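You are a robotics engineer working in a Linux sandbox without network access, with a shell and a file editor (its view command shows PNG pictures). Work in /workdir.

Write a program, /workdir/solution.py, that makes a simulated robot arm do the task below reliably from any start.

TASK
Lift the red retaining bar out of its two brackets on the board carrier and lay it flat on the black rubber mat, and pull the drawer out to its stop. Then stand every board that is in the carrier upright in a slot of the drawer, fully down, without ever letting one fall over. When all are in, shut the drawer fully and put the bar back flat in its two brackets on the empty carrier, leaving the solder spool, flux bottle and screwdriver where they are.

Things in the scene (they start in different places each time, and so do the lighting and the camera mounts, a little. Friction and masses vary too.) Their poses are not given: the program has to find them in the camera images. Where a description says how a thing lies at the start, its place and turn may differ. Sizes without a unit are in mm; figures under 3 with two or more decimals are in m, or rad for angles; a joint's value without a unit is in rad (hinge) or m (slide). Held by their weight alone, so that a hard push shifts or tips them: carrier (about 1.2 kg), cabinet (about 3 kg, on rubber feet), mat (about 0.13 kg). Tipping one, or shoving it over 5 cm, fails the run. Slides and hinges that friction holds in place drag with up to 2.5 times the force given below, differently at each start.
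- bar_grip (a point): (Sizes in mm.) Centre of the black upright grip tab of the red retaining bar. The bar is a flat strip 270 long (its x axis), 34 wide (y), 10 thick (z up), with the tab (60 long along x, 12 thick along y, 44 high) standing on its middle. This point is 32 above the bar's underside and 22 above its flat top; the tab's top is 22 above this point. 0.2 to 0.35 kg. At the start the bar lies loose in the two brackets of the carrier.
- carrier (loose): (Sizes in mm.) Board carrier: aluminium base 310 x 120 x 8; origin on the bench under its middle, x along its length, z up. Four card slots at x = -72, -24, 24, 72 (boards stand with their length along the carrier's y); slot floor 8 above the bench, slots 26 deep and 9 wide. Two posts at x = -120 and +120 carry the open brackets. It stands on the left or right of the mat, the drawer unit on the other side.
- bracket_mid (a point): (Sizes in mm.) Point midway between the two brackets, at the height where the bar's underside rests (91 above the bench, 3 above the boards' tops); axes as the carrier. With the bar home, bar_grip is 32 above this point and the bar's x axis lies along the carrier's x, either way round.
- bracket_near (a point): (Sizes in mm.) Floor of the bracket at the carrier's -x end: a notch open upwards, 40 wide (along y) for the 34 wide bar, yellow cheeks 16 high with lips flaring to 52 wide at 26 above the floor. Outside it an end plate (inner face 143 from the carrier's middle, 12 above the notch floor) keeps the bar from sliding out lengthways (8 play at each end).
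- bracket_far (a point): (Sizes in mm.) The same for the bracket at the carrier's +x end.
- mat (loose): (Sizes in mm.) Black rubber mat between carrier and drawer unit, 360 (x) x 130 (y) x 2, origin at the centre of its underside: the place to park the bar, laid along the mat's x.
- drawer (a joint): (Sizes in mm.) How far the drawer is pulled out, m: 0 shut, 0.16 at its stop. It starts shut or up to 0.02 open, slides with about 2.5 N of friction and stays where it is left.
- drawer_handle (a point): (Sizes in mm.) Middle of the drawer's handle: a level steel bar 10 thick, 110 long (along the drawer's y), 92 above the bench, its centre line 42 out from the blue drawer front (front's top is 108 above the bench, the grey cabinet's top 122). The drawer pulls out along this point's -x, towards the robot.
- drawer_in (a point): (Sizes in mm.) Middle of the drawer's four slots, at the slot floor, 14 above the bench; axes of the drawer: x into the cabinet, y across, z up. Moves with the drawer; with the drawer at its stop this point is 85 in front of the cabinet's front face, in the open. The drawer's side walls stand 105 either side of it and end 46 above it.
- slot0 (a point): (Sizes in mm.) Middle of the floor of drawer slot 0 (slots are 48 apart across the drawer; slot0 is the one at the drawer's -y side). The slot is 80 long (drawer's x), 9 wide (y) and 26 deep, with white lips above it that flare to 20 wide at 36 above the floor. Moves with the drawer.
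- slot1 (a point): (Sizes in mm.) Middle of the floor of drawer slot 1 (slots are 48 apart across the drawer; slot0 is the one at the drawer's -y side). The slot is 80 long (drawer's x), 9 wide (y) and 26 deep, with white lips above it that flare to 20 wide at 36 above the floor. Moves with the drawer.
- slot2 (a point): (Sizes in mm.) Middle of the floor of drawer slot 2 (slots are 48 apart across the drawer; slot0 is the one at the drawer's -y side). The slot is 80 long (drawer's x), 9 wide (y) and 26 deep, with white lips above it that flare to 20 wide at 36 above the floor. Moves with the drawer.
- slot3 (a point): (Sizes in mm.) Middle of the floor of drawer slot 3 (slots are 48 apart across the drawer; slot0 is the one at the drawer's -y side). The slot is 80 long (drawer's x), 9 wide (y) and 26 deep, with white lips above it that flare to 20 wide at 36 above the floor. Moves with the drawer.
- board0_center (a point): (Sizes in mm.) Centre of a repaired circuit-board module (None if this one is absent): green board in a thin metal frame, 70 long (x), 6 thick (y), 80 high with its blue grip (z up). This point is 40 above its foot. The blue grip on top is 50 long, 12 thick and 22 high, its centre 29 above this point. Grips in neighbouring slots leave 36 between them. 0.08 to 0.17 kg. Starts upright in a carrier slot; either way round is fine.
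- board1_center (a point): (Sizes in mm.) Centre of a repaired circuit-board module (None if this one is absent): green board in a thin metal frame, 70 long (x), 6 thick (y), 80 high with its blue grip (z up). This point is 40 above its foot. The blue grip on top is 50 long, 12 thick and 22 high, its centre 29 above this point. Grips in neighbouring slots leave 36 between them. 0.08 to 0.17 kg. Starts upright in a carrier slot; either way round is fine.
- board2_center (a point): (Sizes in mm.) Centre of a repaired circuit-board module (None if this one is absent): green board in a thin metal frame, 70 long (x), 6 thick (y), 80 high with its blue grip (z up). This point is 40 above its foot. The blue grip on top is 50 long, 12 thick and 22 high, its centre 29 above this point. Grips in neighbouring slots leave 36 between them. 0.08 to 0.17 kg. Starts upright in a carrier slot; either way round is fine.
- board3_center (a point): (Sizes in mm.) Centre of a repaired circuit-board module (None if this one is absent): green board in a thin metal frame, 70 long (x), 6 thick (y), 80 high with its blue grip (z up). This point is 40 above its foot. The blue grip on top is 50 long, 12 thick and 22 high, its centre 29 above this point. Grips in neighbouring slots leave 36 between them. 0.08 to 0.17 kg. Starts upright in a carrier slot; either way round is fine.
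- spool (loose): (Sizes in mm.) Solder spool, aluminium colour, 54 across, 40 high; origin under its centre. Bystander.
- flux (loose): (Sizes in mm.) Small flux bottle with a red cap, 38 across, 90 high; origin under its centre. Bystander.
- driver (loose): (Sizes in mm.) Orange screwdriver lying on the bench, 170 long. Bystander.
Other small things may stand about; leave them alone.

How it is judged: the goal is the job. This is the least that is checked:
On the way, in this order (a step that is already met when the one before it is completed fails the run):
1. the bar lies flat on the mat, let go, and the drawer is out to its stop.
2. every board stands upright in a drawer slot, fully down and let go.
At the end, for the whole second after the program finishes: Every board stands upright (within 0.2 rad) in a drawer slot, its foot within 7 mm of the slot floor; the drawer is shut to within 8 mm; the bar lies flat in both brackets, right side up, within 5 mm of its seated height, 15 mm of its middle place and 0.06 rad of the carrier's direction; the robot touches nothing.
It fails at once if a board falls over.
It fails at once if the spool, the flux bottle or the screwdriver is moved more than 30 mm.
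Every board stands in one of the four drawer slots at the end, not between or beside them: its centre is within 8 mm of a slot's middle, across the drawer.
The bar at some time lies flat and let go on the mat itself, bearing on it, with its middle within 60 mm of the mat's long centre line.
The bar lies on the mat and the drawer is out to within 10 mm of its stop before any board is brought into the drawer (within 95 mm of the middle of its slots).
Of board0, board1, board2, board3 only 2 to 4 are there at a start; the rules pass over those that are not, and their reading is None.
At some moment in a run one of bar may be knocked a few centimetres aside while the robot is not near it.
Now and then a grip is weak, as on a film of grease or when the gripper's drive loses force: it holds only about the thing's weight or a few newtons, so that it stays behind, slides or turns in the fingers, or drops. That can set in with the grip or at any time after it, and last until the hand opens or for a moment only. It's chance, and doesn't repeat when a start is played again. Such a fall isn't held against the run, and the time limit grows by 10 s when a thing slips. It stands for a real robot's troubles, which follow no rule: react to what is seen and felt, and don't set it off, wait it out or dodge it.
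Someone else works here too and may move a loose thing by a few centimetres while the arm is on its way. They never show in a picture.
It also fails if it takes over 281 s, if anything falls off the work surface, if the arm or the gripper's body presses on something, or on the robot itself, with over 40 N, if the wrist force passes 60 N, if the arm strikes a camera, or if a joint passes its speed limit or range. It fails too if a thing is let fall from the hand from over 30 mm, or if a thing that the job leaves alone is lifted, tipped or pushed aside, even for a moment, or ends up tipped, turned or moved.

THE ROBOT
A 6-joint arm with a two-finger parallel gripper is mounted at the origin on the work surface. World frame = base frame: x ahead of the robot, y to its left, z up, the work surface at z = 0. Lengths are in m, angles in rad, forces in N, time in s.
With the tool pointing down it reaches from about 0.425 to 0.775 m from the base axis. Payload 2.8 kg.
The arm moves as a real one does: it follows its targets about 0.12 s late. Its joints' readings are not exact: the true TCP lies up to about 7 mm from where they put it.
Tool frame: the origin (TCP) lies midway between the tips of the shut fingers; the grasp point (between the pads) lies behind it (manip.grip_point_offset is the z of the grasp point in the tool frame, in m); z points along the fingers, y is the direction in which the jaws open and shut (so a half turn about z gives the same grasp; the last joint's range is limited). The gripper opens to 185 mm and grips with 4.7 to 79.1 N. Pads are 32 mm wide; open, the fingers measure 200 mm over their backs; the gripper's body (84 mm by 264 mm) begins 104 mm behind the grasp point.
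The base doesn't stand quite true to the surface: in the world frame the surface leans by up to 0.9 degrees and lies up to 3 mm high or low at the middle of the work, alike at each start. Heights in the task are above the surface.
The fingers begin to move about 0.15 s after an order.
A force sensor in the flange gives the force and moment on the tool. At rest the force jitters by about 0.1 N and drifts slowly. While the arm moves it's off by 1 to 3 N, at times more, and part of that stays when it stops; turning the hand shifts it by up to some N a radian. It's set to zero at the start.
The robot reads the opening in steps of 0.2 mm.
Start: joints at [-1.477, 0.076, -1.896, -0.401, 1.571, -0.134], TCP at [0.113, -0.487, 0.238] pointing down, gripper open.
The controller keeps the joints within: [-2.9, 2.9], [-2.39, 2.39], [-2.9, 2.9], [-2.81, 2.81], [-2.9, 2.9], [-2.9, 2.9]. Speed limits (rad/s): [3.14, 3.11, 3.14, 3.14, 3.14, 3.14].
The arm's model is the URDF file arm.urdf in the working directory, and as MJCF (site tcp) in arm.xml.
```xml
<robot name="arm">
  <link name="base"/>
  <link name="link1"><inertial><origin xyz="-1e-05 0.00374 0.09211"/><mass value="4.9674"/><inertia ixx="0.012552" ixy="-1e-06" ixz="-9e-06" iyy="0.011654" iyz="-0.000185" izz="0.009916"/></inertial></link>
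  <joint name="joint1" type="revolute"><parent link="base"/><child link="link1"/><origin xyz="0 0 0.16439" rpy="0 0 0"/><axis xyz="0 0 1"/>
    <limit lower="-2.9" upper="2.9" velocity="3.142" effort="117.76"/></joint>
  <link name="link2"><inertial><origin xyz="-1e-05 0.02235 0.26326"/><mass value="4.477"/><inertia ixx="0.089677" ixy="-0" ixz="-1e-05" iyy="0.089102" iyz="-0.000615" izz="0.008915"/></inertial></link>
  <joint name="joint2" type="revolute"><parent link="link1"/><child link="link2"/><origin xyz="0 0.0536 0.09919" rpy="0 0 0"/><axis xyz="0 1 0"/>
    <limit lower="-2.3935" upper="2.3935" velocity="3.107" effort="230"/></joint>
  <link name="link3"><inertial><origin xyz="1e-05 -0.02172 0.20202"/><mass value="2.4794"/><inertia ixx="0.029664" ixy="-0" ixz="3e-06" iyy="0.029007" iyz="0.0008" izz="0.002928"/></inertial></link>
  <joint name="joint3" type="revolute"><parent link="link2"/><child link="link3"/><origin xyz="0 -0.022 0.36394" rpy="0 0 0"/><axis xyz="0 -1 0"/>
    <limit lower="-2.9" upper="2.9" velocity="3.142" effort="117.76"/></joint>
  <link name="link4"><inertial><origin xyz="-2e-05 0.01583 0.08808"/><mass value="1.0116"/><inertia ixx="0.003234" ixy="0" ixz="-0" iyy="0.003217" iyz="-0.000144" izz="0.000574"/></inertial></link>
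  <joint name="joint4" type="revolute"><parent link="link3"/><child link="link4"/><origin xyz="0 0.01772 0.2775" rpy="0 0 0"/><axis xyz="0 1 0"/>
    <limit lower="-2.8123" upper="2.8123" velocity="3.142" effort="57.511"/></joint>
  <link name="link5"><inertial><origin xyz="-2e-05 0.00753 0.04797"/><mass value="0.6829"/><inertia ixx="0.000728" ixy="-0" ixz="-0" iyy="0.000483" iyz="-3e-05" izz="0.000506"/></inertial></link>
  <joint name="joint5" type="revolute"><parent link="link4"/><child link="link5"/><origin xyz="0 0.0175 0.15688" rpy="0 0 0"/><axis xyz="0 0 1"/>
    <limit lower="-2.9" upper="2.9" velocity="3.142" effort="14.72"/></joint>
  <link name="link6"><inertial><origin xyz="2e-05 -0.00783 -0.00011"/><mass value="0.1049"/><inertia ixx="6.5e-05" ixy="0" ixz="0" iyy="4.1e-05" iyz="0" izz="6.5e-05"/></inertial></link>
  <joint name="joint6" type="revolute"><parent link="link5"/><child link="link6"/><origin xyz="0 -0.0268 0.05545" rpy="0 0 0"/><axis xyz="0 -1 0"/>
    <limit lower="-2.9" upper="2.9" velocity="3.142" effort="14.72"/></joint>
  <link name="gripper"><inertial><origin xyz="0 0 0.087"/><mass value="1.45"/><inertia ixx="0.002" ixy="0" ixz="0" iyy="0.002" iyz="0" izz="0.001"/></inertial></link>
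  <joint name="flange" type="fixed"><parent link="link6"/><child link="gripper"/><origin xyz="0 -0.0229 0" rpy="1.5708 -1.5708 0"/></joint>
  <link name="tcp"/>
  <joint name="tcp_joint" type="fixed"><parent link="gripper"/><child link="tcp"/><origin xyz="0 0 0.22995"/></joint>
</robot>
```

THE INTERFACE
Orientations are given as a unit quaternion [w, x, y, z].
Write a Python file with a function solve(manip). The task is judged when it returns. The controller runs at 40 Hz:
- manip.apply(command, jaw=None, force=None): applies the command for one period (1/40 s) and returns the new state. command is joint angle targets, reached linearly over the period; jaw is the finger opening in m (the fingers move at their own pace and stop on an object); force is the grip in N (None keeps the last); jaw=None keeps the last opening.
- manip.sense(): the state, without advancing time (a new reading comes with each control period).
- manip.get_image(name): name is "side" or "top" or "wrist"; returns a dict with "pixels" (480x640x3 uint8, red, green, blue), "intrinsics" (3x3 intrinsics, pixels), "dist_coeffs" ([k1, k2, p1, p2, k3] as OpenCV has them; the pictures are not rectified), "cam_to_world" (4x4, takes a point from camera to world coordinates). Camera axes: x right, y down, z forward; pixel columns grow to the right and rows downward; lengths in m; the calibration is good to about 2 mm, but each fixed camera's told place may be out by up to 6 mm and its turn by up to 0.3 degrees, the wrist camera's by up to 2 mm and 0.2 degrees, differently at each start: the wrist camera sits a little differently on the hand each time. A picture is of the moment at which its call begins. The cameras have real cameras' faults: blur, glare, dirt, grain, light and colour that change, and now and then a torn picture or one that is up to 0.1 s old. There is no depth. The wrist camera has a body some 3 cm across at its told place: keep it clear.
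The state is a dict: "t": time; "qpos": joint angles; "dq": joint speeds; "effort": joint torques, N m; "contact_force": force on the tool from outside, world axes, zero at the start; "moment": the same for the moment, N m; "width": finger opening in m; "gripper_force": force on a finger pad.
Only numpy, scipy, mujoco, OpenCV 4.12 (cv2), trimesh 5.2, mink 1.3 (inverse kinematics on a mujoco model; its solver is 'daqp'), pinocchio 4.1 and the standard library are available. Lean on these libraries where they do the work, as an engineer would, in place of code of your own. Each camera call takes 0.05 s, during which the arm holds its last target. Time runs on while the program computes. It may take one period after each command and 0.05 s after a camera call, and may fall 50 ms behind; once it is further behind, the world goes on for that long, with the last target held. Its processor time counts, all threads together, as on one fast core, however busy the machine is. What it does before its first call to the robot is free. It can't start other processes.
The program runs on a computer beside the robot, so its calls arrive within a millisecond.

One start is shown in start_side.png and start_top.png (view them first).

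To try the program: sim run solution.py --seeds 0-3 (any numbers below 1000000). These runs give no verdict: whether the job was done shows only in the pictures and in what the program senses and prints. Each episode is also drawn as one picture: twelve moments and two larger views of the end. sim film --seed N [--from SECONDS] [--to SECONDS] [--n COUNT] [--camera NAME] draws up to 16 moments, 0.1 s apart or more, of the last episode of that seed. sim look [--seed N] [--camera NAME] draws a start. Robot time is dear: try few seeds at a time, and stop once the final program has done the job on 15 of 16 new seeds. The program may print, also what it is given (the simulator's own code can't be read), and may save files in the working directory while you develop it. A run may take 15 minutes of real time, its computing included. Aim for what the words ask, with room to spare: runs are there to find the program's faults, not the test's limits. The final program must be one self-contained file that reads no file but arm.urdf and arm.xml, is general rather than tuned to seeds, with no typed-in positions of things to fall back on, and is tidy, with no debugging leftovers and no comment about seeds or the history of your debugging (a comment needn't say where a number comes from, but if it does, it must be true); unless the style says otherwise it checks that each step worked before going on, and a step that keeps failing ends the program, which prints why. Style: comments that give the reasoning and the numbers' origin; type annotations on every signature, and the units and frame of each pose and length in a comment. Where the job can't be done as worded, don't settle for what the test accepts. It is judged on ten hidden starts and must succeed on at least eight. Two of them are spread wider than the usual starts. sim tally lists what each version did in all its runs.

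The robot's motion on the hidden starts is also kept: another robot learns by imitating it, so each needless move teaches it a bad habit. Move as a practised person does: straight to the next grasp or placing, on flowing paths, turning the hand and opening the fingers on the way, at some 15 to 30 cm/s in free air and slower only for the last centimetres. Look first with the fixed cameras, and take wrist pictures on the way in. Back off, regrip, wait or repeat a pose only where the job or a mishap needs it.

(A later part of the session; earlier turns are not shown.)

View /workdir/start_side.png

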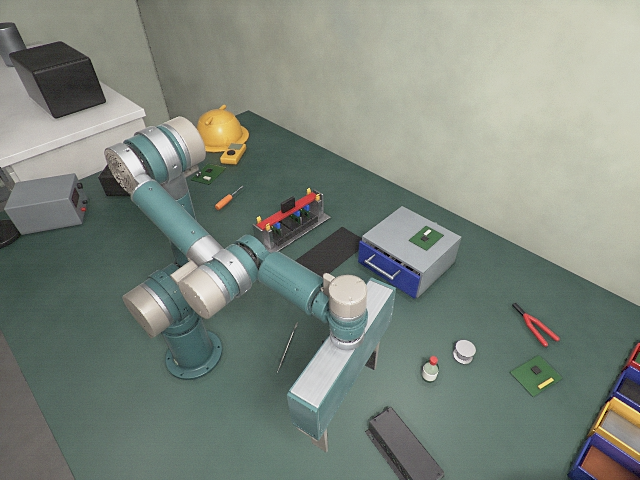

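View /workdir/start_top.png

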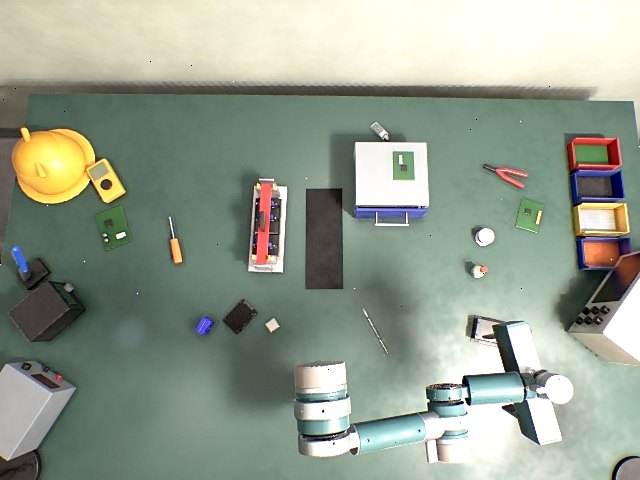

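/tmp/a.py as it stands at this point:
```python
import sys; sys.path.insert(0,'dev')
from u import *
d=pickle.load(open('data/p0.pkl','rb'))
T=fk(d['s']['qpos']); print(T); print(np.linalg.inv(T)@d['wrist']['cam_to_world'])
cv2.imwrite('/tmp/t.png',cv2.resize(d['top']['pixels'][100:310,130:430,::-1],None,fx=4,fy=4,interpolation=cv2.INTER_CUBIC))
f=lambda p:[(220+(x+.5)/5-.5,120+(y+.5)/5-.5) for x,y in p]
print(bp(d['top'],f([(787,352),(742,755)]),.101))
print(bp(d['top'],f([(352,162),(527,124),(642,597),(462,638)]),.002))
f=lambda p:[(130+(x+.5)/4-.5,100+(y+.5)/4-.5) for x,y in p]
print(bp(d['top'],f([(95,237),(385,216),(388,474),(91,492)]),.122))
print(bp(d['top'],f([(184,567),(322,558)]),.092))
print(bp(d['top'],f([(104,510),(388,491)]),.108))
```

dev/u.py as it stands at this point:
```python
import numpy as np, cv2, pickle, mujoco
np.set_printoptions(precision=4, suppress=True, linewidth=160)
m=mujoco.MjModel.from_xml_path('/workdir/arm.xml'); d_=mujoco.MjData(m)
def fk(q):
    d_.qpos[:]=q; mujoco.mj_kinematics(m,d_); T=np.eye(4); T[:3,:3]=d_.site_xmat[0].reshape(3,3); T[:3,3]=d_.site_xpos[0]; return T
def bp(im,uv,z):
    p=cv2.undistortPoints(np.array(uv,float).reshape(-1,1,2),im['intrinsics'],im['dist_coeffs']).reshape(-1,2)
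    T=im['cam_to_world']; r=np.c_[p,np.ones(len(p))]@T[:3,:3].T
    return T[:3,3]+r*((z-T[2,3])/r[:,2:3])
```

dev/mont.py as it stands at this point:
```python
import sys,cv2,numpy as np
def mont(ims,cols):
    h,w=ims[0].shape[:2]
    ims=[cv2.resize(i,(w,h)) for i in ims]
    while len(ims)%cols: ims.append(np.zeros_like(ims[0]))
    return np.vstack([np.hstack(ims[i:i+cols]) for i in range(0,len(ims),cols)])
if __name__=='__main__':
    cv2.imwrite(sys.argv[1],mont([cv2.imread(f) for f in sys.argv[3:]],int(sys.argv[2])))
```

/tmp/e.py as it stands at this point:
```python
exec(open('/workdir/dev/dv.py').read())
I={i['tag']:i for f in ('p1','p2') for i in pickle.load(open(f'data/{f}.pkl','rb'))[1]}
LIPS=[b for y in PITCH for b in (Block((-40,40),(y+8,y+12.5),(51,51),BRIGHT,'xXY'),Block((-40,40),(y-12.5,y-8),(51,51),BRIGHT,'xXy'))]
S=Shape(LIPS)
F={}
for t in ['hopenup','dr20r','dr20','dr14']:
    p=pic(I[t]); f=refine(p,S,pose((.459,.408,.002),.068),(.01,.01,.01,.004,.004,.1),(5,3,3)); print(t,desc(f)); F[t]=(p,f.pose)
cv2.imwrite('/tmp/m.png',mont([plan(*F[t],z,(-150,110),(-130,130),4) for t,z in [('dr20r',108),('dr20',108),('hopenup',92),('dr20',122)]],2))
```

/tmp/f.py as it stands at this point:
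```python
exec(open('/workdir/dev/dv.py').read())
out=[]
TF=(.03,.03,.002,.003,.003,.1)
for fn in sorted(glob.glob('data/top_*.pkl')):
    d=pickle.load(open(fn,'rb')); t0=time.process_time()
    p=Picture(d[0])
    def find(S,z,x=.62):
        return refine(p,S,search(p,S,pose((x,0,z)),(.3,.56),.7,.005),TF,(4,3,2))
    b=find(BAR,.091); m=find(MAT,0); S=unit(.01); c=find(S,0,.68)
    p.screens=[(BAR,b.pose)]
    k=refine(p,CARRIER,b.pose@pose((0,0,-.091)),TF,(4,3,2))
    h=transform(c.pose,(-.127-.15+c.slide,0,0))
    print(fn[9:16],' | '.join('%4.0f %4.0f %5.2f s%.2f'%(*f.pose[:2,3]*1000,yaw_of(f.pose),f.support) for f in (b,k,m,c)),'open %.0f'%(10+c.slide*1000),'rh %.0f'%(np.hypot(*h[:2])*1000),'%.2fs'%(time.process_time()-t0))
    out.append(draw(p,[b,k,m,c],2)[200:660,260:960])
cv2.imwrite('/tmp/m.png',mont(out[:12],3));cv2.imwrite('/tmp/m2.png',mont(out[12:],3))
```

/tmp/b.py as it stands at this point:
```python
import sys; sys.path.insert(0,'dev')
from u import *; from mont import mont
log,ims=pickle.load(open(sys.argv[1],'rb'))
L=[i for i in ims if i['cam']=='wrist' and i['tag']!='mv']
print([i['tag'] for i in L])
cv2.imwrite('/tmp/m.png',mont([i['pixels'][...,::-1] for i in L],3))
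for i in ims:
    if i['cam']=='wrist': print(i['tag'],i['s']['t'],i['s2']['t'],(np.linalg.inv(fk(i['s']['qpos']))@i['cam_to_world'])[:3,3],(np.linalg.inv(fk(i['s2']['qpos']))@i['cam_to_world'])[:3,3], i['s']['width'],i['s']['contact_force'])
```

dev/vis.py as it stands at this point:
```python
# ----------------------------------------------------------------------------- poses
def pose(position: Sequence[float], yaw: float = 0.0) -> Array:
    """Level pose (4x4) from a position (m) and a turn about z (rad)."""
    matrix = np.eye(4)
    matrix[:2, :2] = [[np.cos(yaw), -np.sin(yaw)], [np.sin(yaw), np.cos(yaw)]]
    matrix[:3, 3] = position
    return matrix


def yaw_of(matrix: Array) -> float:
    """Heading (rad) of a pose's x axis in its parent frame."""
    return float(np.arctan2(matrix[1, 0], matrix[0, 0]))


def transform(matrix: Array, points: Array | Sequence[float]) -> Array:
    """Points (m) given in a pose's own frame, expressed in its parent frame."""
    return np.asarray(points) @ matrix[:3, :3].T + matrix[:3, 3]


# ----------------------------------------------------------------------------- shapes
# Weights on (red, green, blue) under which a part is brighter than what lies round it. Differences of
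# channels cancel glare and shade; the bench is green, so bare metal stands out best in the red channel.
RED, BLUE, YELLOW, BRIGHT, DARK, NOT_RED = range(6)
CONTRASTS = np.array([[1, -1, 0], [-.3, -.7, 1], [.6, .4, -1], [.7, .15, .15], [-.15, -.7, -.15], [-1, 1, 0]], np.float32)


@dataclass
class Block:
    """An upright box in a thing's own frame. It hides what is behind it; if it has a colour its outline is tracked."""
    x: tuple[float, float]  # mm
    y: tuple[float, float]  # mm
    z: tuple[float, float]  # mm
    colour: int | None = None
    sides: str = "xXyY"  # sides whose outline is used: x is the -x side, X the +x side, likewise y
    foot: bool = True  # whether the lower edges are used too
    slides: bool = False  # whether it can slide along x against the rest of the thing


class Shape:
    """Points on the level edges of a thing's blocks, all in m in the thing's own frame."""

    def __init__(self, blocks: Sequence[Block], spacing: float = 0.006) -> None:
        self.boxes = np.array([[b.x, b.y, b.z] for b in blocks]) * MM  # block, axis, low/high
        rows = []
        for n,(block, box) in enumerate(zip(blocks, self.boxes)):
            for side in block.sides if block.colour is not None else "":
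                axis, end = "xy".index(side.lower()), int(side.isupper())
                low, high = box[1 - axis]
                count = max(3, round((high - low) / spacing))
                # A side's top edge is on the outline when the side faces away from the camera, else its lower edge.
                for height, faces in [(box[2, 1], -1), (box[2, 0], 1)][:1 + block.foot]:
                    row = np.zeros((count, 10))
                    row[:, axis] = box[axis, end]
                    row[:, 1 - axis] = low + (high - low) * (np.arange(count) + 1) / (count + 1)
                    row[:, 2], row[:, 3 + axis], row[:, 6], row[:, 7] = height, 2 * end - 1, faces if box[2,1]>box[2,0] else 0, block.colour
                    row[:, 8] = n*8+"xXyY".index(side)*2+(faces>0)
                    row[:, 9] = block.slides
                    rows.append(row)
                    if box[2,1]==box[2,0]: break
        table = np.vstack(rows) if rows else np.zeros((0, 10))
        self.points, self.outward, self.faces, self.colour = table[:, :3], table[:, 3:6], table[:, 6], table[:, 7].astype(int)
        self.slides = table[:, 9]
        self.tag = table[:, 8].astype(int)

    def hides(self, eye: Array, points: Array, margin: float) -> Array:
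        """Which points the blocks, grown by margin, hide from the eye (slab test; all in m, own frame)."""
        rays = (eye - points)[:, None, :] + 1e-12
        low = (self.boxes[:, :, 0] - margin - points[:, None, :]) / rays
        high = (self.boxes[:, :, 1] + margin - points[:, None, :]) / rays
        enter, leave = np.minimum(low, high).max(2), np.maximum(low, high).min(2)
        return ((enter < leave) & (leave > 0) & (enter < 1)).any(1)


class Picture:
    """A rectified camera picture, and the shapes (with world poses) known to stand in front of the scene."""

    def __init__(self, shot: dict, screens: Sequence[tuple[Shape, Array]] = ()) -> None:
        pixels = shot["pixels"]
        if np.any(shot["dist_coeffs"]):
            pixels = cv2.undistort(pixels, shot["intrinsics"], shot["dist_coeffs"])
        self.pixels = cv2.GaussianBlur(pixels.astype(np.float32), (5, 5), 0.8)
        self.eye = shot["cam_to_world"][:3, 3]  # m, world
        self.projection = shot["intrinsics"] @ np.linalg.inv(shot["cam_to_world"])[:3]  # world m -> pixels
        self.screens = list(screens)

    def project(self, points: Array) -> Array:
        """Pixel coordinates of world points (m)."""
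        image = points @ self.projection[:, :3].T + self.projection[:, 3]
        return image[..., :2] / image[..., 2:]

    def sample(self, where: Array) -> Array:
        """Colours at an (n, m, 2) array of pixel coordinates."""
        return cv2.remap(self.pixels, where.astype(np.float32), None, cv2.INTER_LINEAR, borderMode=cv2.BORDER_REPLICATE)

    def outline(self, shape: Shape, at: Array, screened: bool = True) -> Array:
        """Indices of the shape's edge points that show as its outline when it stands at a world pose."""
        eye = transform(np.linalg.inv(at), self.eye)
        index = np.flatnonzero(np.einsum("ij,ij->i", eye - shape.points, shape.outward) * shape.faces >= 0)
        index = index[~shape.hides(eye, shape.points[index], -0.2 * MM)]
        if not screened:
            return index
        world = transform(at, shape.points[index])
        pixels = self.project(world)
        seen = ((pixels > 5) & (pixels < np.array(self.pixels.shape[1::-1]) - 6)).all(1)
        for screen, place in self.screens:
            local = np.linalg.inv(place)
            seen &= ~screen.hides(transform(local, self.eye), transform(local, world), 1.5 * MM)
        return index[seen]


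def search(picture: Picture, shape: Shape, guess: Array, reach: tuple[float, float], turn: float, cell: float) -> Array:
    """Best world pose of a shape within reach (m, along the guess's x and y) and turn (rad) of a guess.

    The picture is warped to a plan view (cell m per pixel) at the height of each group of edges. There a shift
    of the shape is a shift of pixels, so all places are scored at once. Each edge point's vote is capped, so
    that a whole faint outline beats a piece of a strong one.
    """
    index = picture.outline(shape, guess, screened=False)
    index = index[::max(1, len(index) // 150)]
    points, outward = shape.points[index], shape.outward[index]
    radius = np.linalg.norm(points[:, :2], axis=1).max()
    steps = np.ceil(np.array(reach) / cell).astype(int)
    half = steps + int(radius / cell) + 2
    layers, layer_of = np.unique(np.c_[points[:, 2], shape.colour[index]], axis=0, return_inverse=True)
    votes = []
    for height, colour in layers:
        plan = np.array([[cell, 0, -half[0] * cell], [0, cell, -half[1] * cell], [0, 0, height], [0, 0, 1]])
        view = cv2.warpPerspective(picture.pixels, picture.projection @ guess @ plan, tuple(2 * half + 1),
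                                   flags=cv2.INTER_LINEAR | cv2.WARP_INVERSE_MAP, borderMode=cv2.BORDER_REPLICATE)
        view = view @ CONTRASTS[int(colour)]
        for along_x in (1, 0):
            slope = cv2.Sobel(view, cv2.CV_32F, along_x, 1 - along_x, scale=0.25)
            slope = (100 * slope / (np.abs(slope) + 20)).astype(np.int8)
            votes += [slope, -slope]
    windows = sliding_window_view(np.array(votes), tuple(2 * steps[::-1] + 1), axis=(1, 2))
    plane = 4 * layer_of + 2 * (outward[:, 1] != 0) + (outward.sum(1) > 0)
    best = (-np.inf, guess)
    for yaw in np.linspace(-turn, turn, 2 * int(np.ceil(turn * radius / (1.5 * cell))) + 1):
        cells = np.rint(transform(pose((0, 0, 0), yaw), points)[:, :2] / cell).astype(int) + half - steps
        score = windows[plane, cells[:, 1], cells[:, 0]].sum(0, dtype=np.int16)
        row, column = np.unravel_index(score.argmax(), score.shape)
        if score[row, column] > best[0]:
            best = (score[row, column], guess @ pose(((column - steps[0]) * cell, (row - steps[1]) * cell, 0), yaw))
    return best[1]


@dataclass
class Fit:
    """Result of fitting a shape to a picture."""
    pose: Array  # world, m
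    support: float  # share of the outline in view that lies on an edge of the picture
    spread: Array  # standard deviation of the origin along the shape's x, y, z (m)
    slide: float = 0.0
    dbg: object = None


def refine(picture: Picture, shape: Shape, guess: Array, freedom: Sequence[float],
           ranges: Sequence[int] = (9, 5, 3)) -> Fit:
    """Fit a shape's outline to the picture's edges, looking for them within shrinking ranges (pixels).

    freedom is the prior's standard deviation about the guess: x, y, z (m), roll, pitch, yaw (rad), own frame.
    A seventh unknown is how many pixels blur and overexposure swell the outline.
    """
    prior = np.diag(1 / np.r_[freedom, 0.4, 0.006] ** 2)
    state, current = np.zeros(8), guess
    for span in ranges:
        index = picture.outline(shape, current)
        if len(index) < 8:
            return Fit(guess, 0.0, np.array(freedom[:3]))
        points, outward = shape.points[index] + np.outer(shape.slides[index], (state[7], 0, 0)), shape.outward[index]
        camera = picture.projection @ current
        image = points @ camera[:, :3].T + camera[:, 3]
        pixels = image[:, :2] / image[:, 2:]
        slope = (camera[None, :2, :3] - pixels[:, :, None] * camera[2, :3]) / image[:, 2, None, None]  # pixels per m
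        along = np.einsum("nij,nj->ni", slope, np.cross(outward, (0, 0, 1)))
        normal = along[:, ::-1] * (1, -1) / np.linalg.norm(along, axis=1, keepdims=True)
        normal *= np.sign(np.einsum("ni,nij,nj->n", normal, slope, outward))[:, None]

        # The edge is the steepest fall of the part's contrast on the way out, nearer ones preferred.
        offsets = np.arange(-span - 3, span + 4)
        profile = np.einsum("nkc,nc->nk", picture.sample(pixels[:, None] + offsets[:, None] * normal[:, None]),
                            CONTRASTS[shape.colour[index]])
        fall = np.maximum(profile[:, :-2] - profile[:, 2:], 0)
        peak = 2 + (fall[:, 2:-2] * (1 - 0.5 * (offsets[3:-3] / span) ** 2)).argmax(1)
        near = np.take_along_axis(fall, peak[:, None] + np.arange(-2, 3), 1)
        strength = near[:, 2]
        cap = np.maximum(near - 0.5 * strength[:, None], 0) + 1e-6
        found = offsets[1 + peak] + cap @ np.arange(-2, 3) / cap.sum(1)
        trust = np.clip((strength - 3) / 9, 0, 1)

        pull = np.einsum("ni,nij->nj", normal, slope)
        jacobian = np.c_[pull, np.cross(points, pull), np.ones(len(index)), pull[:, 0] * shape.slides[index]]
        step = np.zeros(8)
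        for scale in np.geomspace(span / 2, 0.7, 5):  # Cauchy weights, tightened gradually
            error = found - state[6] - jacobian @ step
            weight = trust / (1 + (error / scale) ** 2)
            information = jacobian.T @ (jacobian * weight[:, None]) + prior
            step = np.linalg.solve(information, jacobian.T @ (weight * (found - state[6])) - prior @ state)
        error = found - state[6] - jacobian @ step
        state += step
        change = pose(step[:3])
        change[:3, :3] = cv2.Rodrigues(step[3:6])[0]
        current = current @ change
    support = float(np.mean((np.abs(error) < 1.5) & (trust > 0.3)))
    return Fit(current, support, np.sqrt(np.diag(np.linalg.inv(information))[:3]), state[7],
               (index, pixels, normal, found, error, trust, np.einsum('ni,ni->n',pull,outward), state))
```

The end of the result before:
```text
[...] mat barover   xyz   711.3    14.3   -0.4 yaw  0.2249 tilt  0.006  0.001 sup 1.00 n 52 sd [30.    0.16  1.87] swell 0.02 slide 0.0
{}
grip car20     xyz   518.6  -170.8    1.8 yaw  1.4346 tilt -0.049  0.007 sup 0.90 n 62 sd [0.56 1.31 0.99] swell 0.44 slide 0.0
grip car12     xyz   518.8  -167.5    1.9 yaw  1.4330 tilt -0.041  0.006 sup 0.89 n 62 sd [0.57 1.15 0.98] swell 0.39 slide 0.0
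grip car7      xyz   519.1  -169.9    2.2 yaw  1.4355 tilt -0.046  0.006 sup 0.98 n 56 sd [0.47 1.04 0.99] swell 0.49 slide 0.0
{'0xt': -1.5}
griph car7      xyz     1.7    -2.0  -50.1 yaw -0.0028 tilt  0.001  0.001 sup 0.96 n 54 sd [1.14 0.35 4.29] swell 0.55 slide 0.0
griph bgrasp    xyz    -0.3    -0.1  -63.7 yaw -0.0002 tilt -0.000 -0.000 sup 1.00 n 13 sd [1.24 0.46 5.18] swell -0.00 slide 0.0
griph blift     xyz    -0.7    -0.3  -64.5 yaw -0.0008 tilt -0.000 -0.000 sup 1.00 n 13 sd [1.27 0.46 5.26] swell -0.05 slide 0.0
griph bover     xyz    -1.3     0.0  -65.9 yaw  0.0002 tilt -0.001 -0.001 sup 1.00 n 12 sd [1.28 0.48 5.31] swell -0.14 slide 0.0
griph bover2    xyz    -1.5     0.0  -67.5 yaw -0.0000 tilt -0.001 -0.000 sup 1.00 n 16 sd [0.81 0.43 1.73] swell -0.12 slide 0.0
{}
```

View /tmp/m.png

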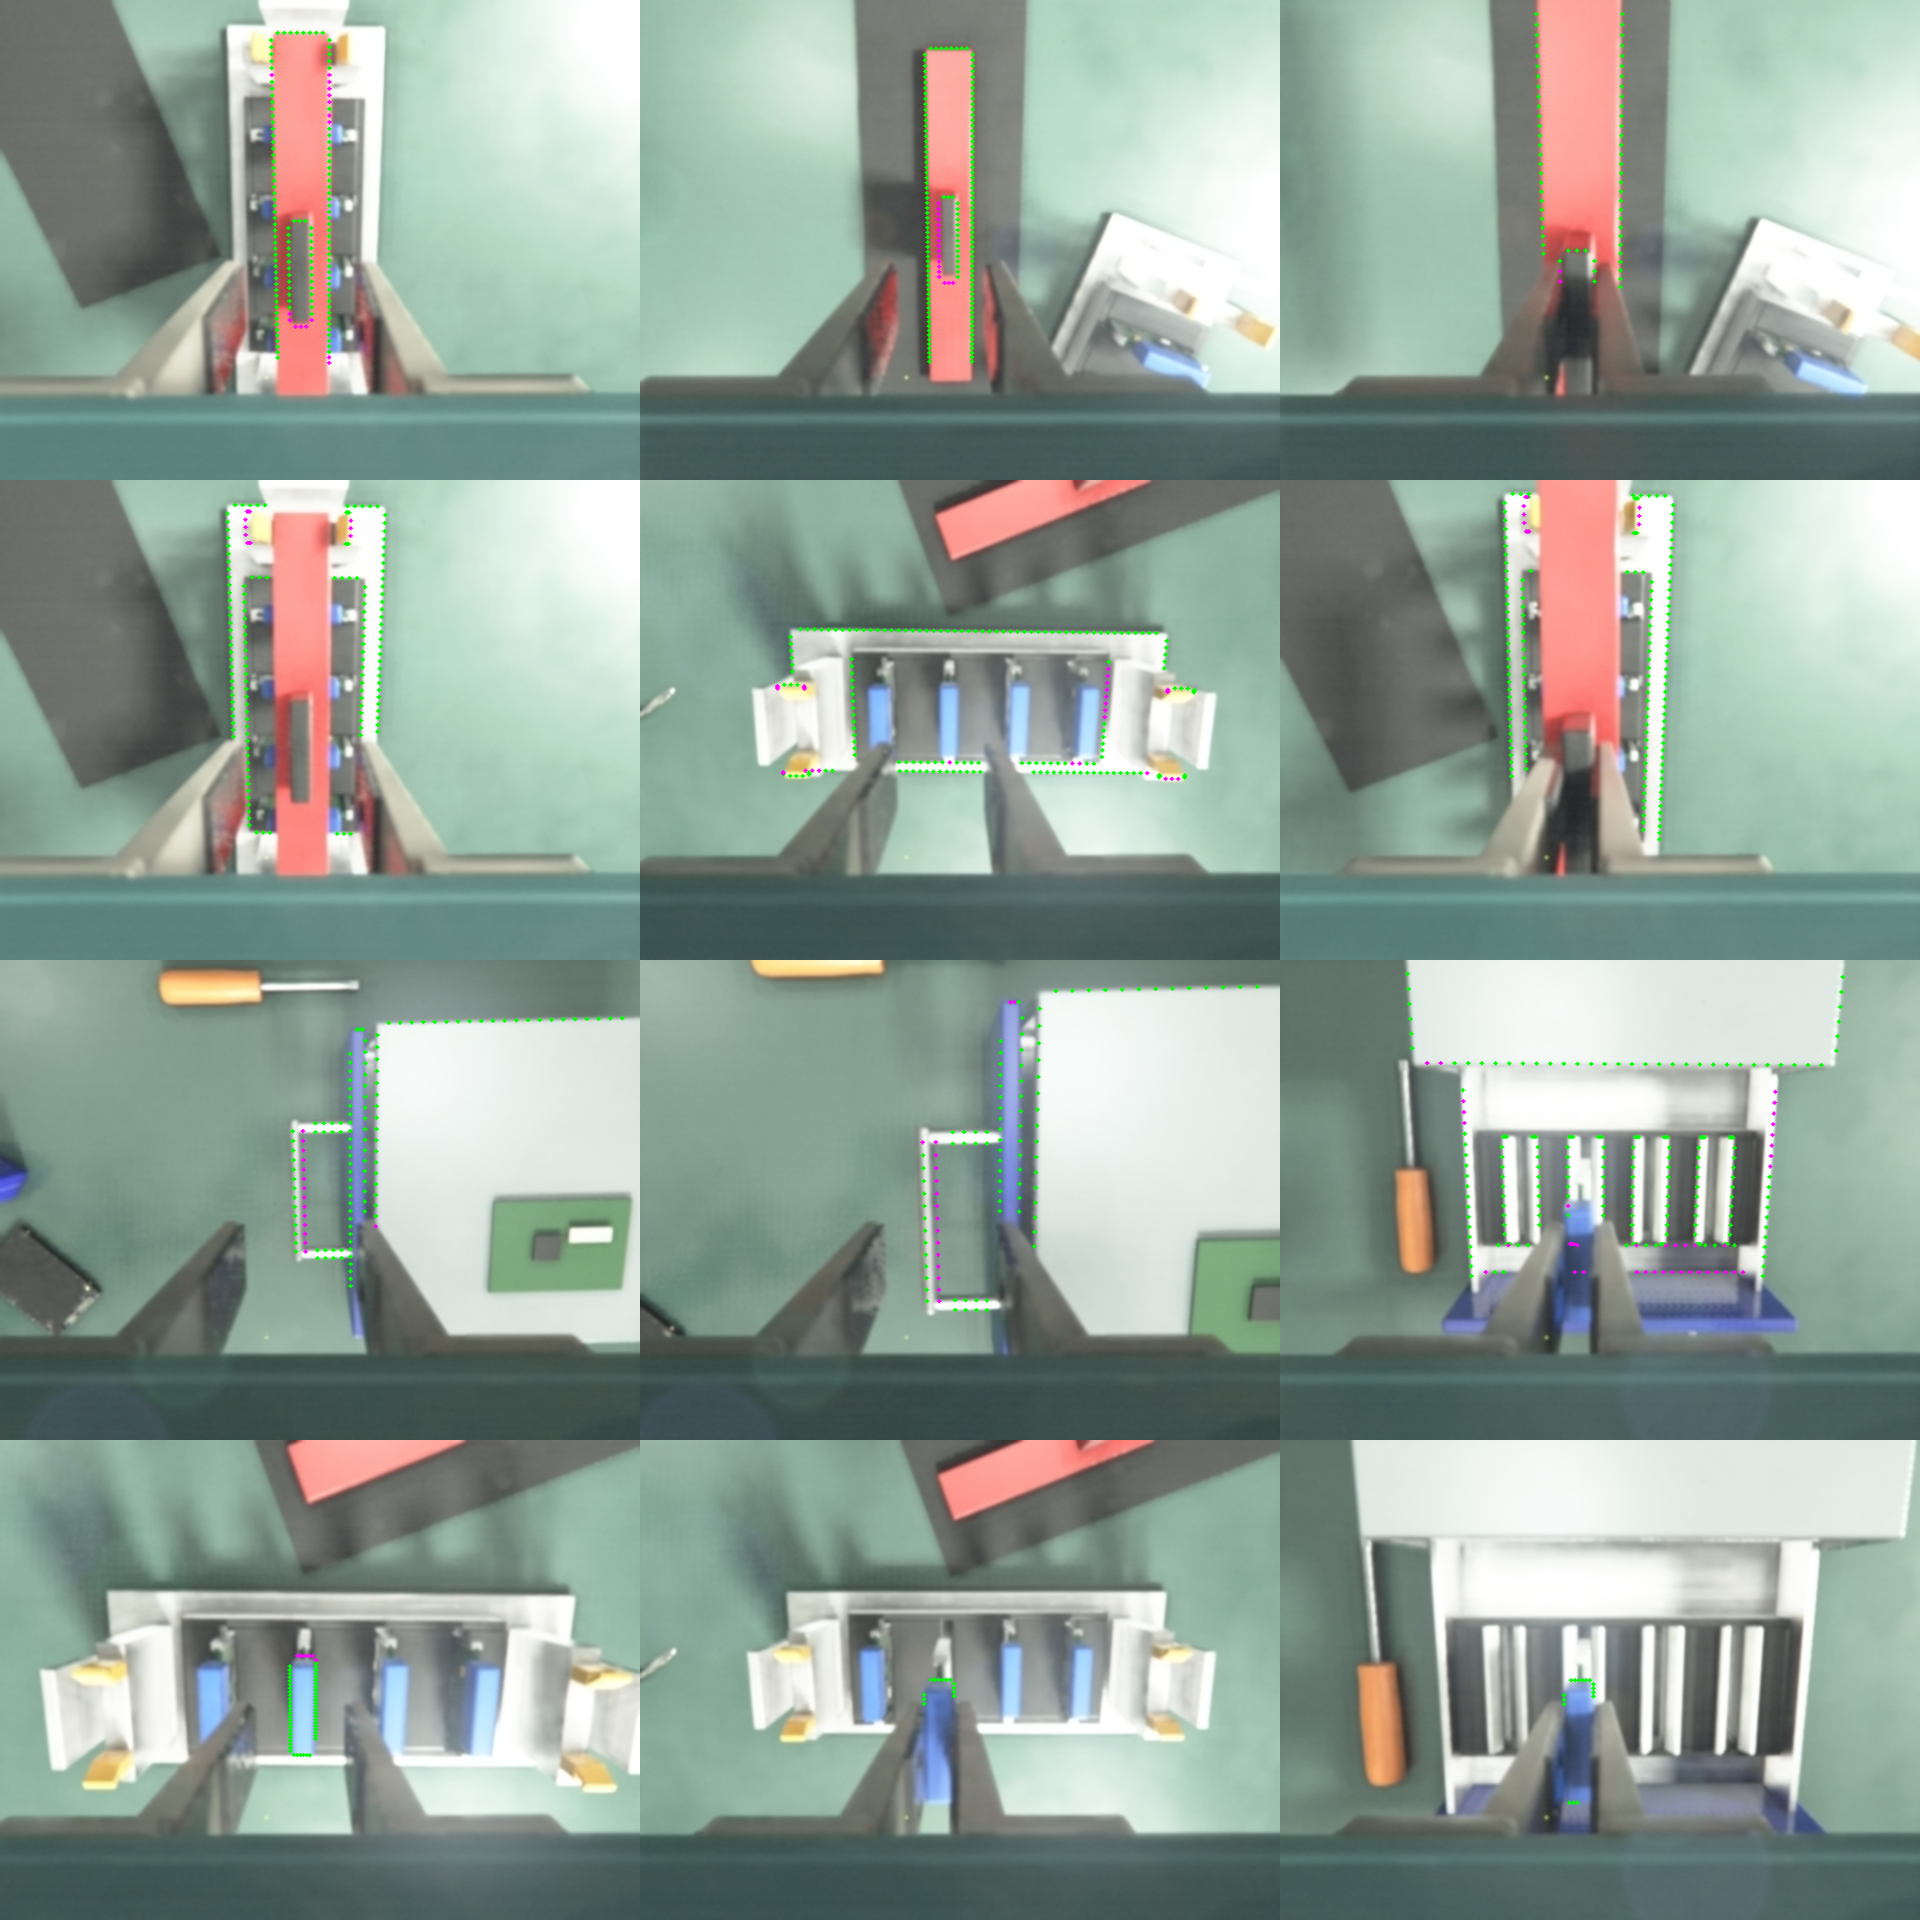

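```bash
cd /workdir; cat > /tmp/g.py <<'E'
exec(open('/workdir/dev/dv.py').read())
T=fk([-1.477,0.0767,-1.8964,-0.4005,1.5708,-0.134]); out=[];A=[];b=[]
for fn in sorted(glob.glob('data/top_*.pkl')):
    w=pickle.load(open(fn,'rb'))[4]; C=np.linalg.inv(T)@w['cam_to_world']; K=w['intrinsics']
    g=cv2.GaussianBlur(w['pixels'].astype(np.float32),(0,0),1)[:,280:360].mean(1); d=np.abs(g[2:]-g[:-2]).sum(1); r=330+np.argmax(d[330:]>.4*d[330:].max())+2
    ray=C[:3,:3]@[0,(r-K[1,2])/K[1,1],1]; print((C[:3,3]*1e3).round(0),ray.round(2),r,K[0,0].round(),w['dist_coeffs'][0], 'x at z=-115: %.1f'%((C[0,3]+ray[0]/ray[2]*(-.115-C[2,3]))*1e3))
    out.append(cv2.resize(w['pixels'][...,::-1],(320,240)))
cv2.imwrite('/tmp/m.png',mont(out,6))
E
python /tmp/g.py
```

View /tmp/m.png

```text
[  67.    9. -210.] [-0.49  0.    0.92] 386 488.0 0.0 x at z=-115: 16.9
[  67.    9. -210.] [-0.5   0.    0.92] 389 488.0 0.0 x at z=-115: 16.3
[  67.    9. -210.] [-0.47  0.    0.92] 378 488.0 0.0 x at z=-115: 18.8
[  67.    9. -210.] [-0.49  0.    0.92] 387 488.0 0.0 x at z=-115: 16.7
[  67.    9. -210.] [-0.5   0.    0.92] 390 488.0 0.0 x at z=-115: 16.0
[  67.    9. -210.] [-0.49  0.    0.92] 386 488.0 0.0 x at z=-115: 16.9
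[  67.    9. -210.] [-0.47  0.    0.92] 375 488.0 0.0 x at z=-115: 19.5
[  67.    9. -210.] [-0.49  0.    0.92] 387 488.0 0.0 x at z=-115: 16.7
[  67.    9. -210.] [-0.5   0.    0.92] 393 488.0 0.0 x at z=-115: 15.3
[  67.    9. -210.] [-0.5   0.    0.92] 391 488.0 0.0 x at z=-115: 15.8
[  67.    9. -210.] [-0.49  0.    0.92] 385 488.0 0.0 x at z=-115: 17.2
[  67.    9. -210.] [-0.51  0.    0.92] 395 488.0 0.0 x at z=-115: 14.9
[  67.    9. -210.] [-0.47  0.    0.92] 375 488.0 0.0 x at z=-115: 19.5
[  67.    9. -210.] [-0.54  0.    0.91] 410 488.0 0.0 x at z=-115: 11.4
[  67.    9. -210.] [-0.49  0.    0.92] 386 488.0 0.0 x at z=-115: 16.9
[  67.    9. -210.] [-0.5   0.    0.92] 392 488.0 0.0 x at z=-115: 15.6
[  67.    9. -210.] [-0.52  0.    0.91] 401 488.0 0.0 x at z=-115: 13.5
[  67.    9. -210.] [-0.49  0.    0.92] 388 488.0 0.0 x at z=-115: 16.5
[  67.    9. -210.] [-0.49  0.    0.92] 386 488.0 0.0 x at z=-115: 16.9
[  67.    9. -210.] [-0.53  0.    0.91] 406 488.0 0.0 x at z=-115: 12.3
[  67.    9. -210.] [-0.53  0.    0.91] 406 488.0 0.0 x at z=-115: 12.3
[  67.    9. -210.] [-0.49  0.    0.92] 388 488.0 0.0 x at z=-115: 16.5
[  67.    9. -210.] [-0.5   0.    0.92] 389 488.0 0.0 x at z=-115: 16.3
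[  67.    9. -210.] [-0.48  0.    0.92] 383 488.0 0.0 x at z=-115: 17.6
```

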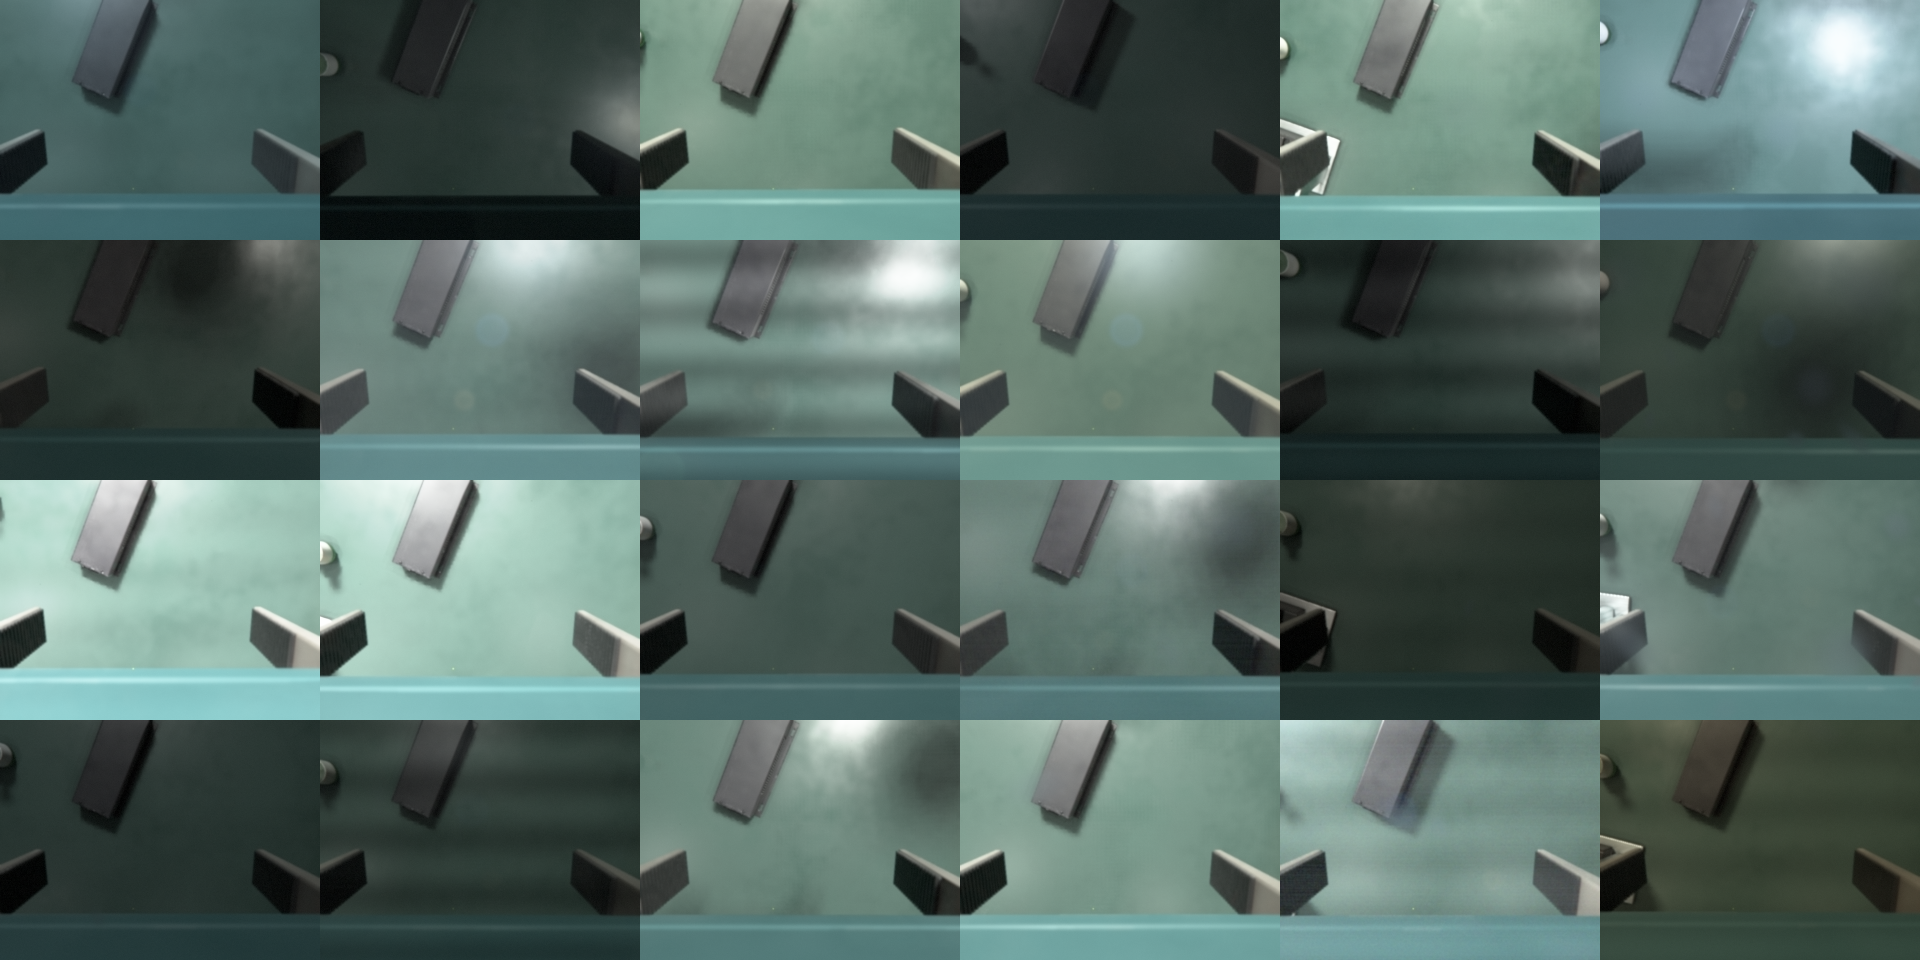

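```bash
cd /workdir; cat > solution.py <<'E'
"""Move the boards from their carrier into the drawer, taking the retaining bar off first and putting it back last.

Seeing: every thing is a few boxes whose outline is fitted to a picture. The top camera gives first poses. The
wrist camera corrects them during each descent; it shares the joints' reading error with the hand, so that this
error drops out, and it also catches things that were moved meanwhile.
Moving: a lead point runs along waypoints, and the arm follows its moving average, which rounds the corners and
ramps the speed. Every contact is made slowly and watched with the force sensor.

Conventions: lengths in m (in mm where a comment says so), angles in rad, forces in N, times in s. A "pose" is a
4x4 matrix from a thing's own frame to the world frame as the joint readings give it. A "stance" is the hand's
(x, y, z, yaw) in that world frame: the TCP, and the heading of the tool's x axis, with the tool pointing down.
The "hand frame" is the tool frame turned so that z is up: x points to the camera's side, y along the jaws.
"""
from __future__ import annotations

from collections import deque
from collections.abc import Callable, Sequence
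from dataclasses import dataclass, replace
from typing import Any

import cv2
import mink
import mujoco
import numpy as np
from numpy.lib.stride_tricks import sliding_window_view

Array = np.ndarray
MM = 1e-3
PERIOD = 1 / 40  # s, the controller's


class Mishap(Exception):
    """A step went wrong in a way that trying again may mend."""


class Slipped(Mishap):
    """The thing in the hand has left its place between the fingers."""


# ------------------------------------------------------------------------------------------------------- poses
def pose(position: Array | Sequence[float], yaw: float = 0.0) -> Array:
    """Level pose from a position (m) and a turn about z (rad), both in the parent frame."""
    matrix = np.eye(4)
    matrix[:2, :2] = [[np.cos(yaw), -np.sin(yaw)], [np.sin(yaw), np.cos(yaw)]]
    matrix[:3, 3] = position
    return matrix


def yaw_of(matrix: Array) -> float:
    """Heading (rad) of a pose's x axis in its parent frame."""
    return float(np.arctan2(matrix[1, 0], matrix[0, 0]))


def transform(matrix: Array, points: Array | Sequence[float]) -> Array:
    """Points (m) given in a pose's own frame, expressed in its parent frame."""
    return np.asarray(points) @ matrix[:3, :3].T + matrix[:3, 3]


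def relative(frame: Array, thing: Array) -> Array:
    """A world pose expressed in the frame of another world pose."""
    return np.linalg.inv(frame) @ thing


def stance_of(matrix: Array) -> Array:
    """The stance (world; m, rad) that puts the hand frame at a world pose."""
    return np.r_[matrix[:3, 3], yaw_of(matrix)]


def at_height(stance: Array, height: float) -> Array:
    """The same stance at another world z (m)."""
    return np.r_[stance[:2], height, stance[3]]


# ------------------------------------------------------------------------------------------------------ shapes
# Weights on (red, green, blue) under which a part is brighter than what lies round it. Differences of channels
# cancel glare and shade. The bench is green, so bare metal stands out best in red and black things in green.
RED, NOT_RED, BLUE, YELLOW, BRIGHT, DARK = range(6)
CONTRASTS = np.array([[1, -1, 0], [-1, 1, 0], [-.3, -.7, 1], [.6, .4, -1], [.7, .15, .15], [-.15, -.7, -.15]],
                     np.float32)


@dataclass
class Block:
    """An upright box in a thing's own frame. It hides what is behind it; with a colour, its outline is tracked."""
    x: tuple[float, float]  # mm
    y: tuple[float, float]  # mm
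    z: tuple[float, float]  # mm; equal values make it a level face, all of whose edges are tracked
    colour: int | None = None
    sides: str = "xXyY"  # the sides that are tracked: x is the -x side, X the +x side, likewise y
    foot: bool = True  # whether lower edges are tracked; no use where a shiny floor mirrors the block
    slides: bool = False  # whether it can slide along x against the rest of the thing


def mirrored(block: Block, axes: str) -> list[Block]:
    """A block and its mirror images in the given axes of its thing."""
    blocks = [block]
    for axis in axes:
        swap = str.maketrans(axis + axis.upper(), axis.upper() + axis)
        blocks += [replace(b, sides=b.sides.translate(swap), **{axis: tuple(-v for v in getattr(b, axis)[::-1])})
                   for b in blocks]
    return blocks


class Shape:
    """A thing's blocks, and points every `spacing` along their level edges; all in m in the thing's own frame."""

    def __init__(self, blocks: Sequence[Block], spacing: float = 0.006) -> None:
        self.boxes = np.array([[b.x, b.y, b.z] for b in blocks]) * MM  # indexed by block, axis, low or high
        rows = [np.zeros((0, 9))]
        for block, box in zip(blocks, self.boxes):
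            # A side's top edge is on the outline when the side faces away from the camera, else its lower edge is.
            levels = [(box[2, 1], -1), (box[2, 0], 1)][:1 + block.foot] if box[2, 1] > box[2, 0] else [(box[2, 1], 0)]
            for side in block.sides if block.colour is not None else "":
                axis, end = "xy".index(side.lower()), int(side.isupper())
                low, high = box[1 - axis]
                along = np.linspace(low, high, max(3, round((high - low) / spacing)) + 2)[1:-1]
                for height, facing in levels:
                    row = np.zeros((len(along), 9))
                    row[:, axis], row[:, 1 - axis], row[:, 2] = box[axis, end], along, height
                    row[:, 3 + axis] = 2 * end - 1
                    row[:, 6:] = facing, block.colour, block.slides
                    rows.append(row)
        table = np.vstack(rows)
        self.points, self.outward = table[:, :3], table[:, 3:6]
        self.facing, self.colour, self.slides = table[:, 6], table[:, 7].astype(int), table[:, 8]

    def hides(self, eye: Array, points: Array, margin: float) -> Array:
        """Which points the blocks, grown by a margin, hide from the eye (slab test; all in m, own frame)."""
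        rays = (eye - points)[:, None, :] + 1e-12
        low = (self.boxes[:, :, 0] - margin - points[:, None, :]) / rays
        high = (self.boxes[:, :, 1] + margin - points[:, None, :]) / rays
        enter, leave = np.minimum(low, high).max(2), np.maximum(low, high).min(2)
        solid = self.boxes[:, 2, 1] > self.boxes[:, 2, 0]
        return (solid & (enter < leave) & (leave > 0) & (enter < 1)).any(1)


# Sizes are the task's; those it does not give (racks, posts, lip tips, drawer front, cabinet, fingers) were
# measured in camera pictures.
SLOTS = (-72, -24, 24, 72)  # mm, along the carrier's x and along the drawer's y
BAR_SEAT = 0.091  # m, the bar's underside in the carrier's frame
CARRIER_FLOOR, DRAWER_FLOOR, MAT_TOP = 0.008, 0.014, 0.002  # m above the bench
SLOT_DEPTH = 0.026  # m, of carrier and drawer slots, without the lips
DRAWER_STOP = 0.160  # m of opening
HANDLE = (-0.127, 0.0, 0.092)  # m, drawer frame
TAB_WIDTH, HANDLE_WIDTH = 0.012, 0.010  # m across the jaws; the boards' grips are as thick as the bar's tab

# Bar frame: origin in the middle of the underside. The tab's sides mirror the red, so only its top is tracked.
BAR = Shape([Block((-135, 135), (-17, 17), (0, 10), RED), Block((-30, 30), (-6, 6), (10, 52)),
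             Block((-29, 29), (-5.5, 5.5), (54, 54), NOT_RED)], 0.004)
# Mat and carrier frames: as in the task.
MAT = Shape([Block((-180, 180), (-65, 65), (2, 2), DARK)], 0.008)
CARRIER = Shape([Block((-155, 155), (-60, 60), (0, 8), BRIGHT),  # base
                 Block((-100, 100), (-44, 44), (8, 34), DARK, foot=False),  # rack
                 *mirrored(Block((112, 128), (-33, 33), (8, 91)), "x"),  # posts
                 *mirrored(Block((143, 149), (-25, 25), (8, 103)), "x"),  # end plates
                 *mirrored(Block((112, 128), (26, 28), (118, 118), YELLOW, "xXY"), "xy")])  # tips of the lips
# Board frame: origin in the middle of the foot, +x towards the wrist camera. The grip's +x face shows now blue,
# now dark, so that its edge is not used.
BOARD = Shape([Block((-25, 25), (-6, 6), (58, 80), BLUE, "xyY"), Block((-35, 35), (-3, 3), (0, 57))], 0.0012)


def drawer_shape(opening: float) -> Shape:
    """Drawer and cabinet at an opening (m). Drawer frame: as drawer_in, but with its origin down on the bench."""
    face = opening / MM - 75  # mm, x of the cabinet's front face
    blocks = [Block((face, face + 220), (-120, 120), (122, 122), BRIGHT, slides=True),  # cabinet
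              Block((face, face + 220), (-120, 120), (0, 121)),
              Block((-85, -77), (-118, 118), (108, 108), BLUE),  # drawer front
              Block((-85, -77), (-118, 118), (8, 107)),
              *mirrored(Block((-120, -88), (46.5, 53.5), (92, 92), BRIGHT, "yY"), "y")]  # the handle's posts
    if face > 50:  # the rack is in the open
        blocks.append(Block((-44, 44), (-100, 100), (40, 40), DARK, "xX"))
        for y in SLOTS:  # the outer edges and the ends of the white lips
            blocks += mirrored(Block((-40, 40), (y + 8, y + 13), (51, 51), BRIGHT, "xXY"), "y")
    return Shape(blocks, 0.007)


def finger_shape(width: float) -> Shape:
    """The tapering fingers and their slides at an opening (m), in the hand frame."""
    y = width / 2 / MM
    return Shape([*mirrored(Block((-16, 16), (y, y + 8), (0, 50)), "y"),
                  *mirrored(Block((-16, 16), (y, y + 13), (50, 115)), "y"),
                  *mirrored(Block((-16, 16), (y + 13, y + 75), (107, 115)), "y")])


# ------------------------------------------------------------------------------------------------------ seeing
WRIST_ROWS = 378  # the gripper's body fills the wrist picture from about this row down
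SURE = 0.55  # share of an outline that must lie on edges of the picture for a fit to count
# Freedoms: standard deviations of a fit about its guess; x, y, z (m), roll, pitch, yaw (rad) in the thing's frame.
# Tilt is held tight: things stand flat, and a free tilt would only soak up errors of the outline.
FROM_AFAR = (0.03, 0.03, 0.002, 0.002, 0.002, 0.1)  # the top camera is too far away to judge heights
LOOSE = (0.03, 0.03, 0.008, 0.002, 0.002, 0.1)
AT_KNOWN_HEIGHT = (0.03, 0.03, 0.001, 0.002, 0.002, 0.1)
ALONG_SLOT = (0.005, 0.005, 0.0003, 0.002, 0.002, 0.02)
IN_JAWS = (0.0003, 0.003, 0.01, 0.002, 0.002, 0.003)


class Picture:
    """A rectified picture, and the screens: shapes, with their world poses, that stand in front of the scene."""

    def __init__(self, shot: dict[str, Any], screens: Sequence[tuple[Shape, Array]] = (), rows: int = 480) -> None:
        pixels = shot["pixels"]
        if np.any(shot["dist_coeffs"]):
            pixels = cv2.undistort(pixels, shot["intrinsics"], shot["dist_coeffs"])
        pixels = pixels[:rows]
        gain = np.float32(np.clip(110 / (pixels[::8, ::8].mean() + 1), 1, 5))  # one edge threshold for any light
        self.pixels = cv2.GaussianBlur(pixels * gain, (5, 5), 0.8)
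        self.eye = shot["cam_to_world"][:3, 3]  # m, world
        self.projection = shot["intrinsics"] @ np.linalg.inv(shot["cam_to_world"])[:3]  # world (m) to pixels
        self.screens = list(screens)

    def project(self, points: Array) -> Array:
        """Pixel coordinates of world points (m)."""
        image = points @ self.projection[:, :3].T + self.projection[:, 3]
        return image[..., :2] / image[..., 2:]

    def sample(self, where: Array) -> Array:
        """Colours at an (n, m, 2) array of pixel coordinates."""
        return cv2.remap(self.pixels, where.astype(np.float32), None, cv2.INTER_LINEAR,
                         borderMode=cv2.BORDER_REPLICATE)

    def shows(self, points: Array) -> Array:
        """Which world points (m) lie in the picture and clear of the screens."""
        pixels = self.project(points)
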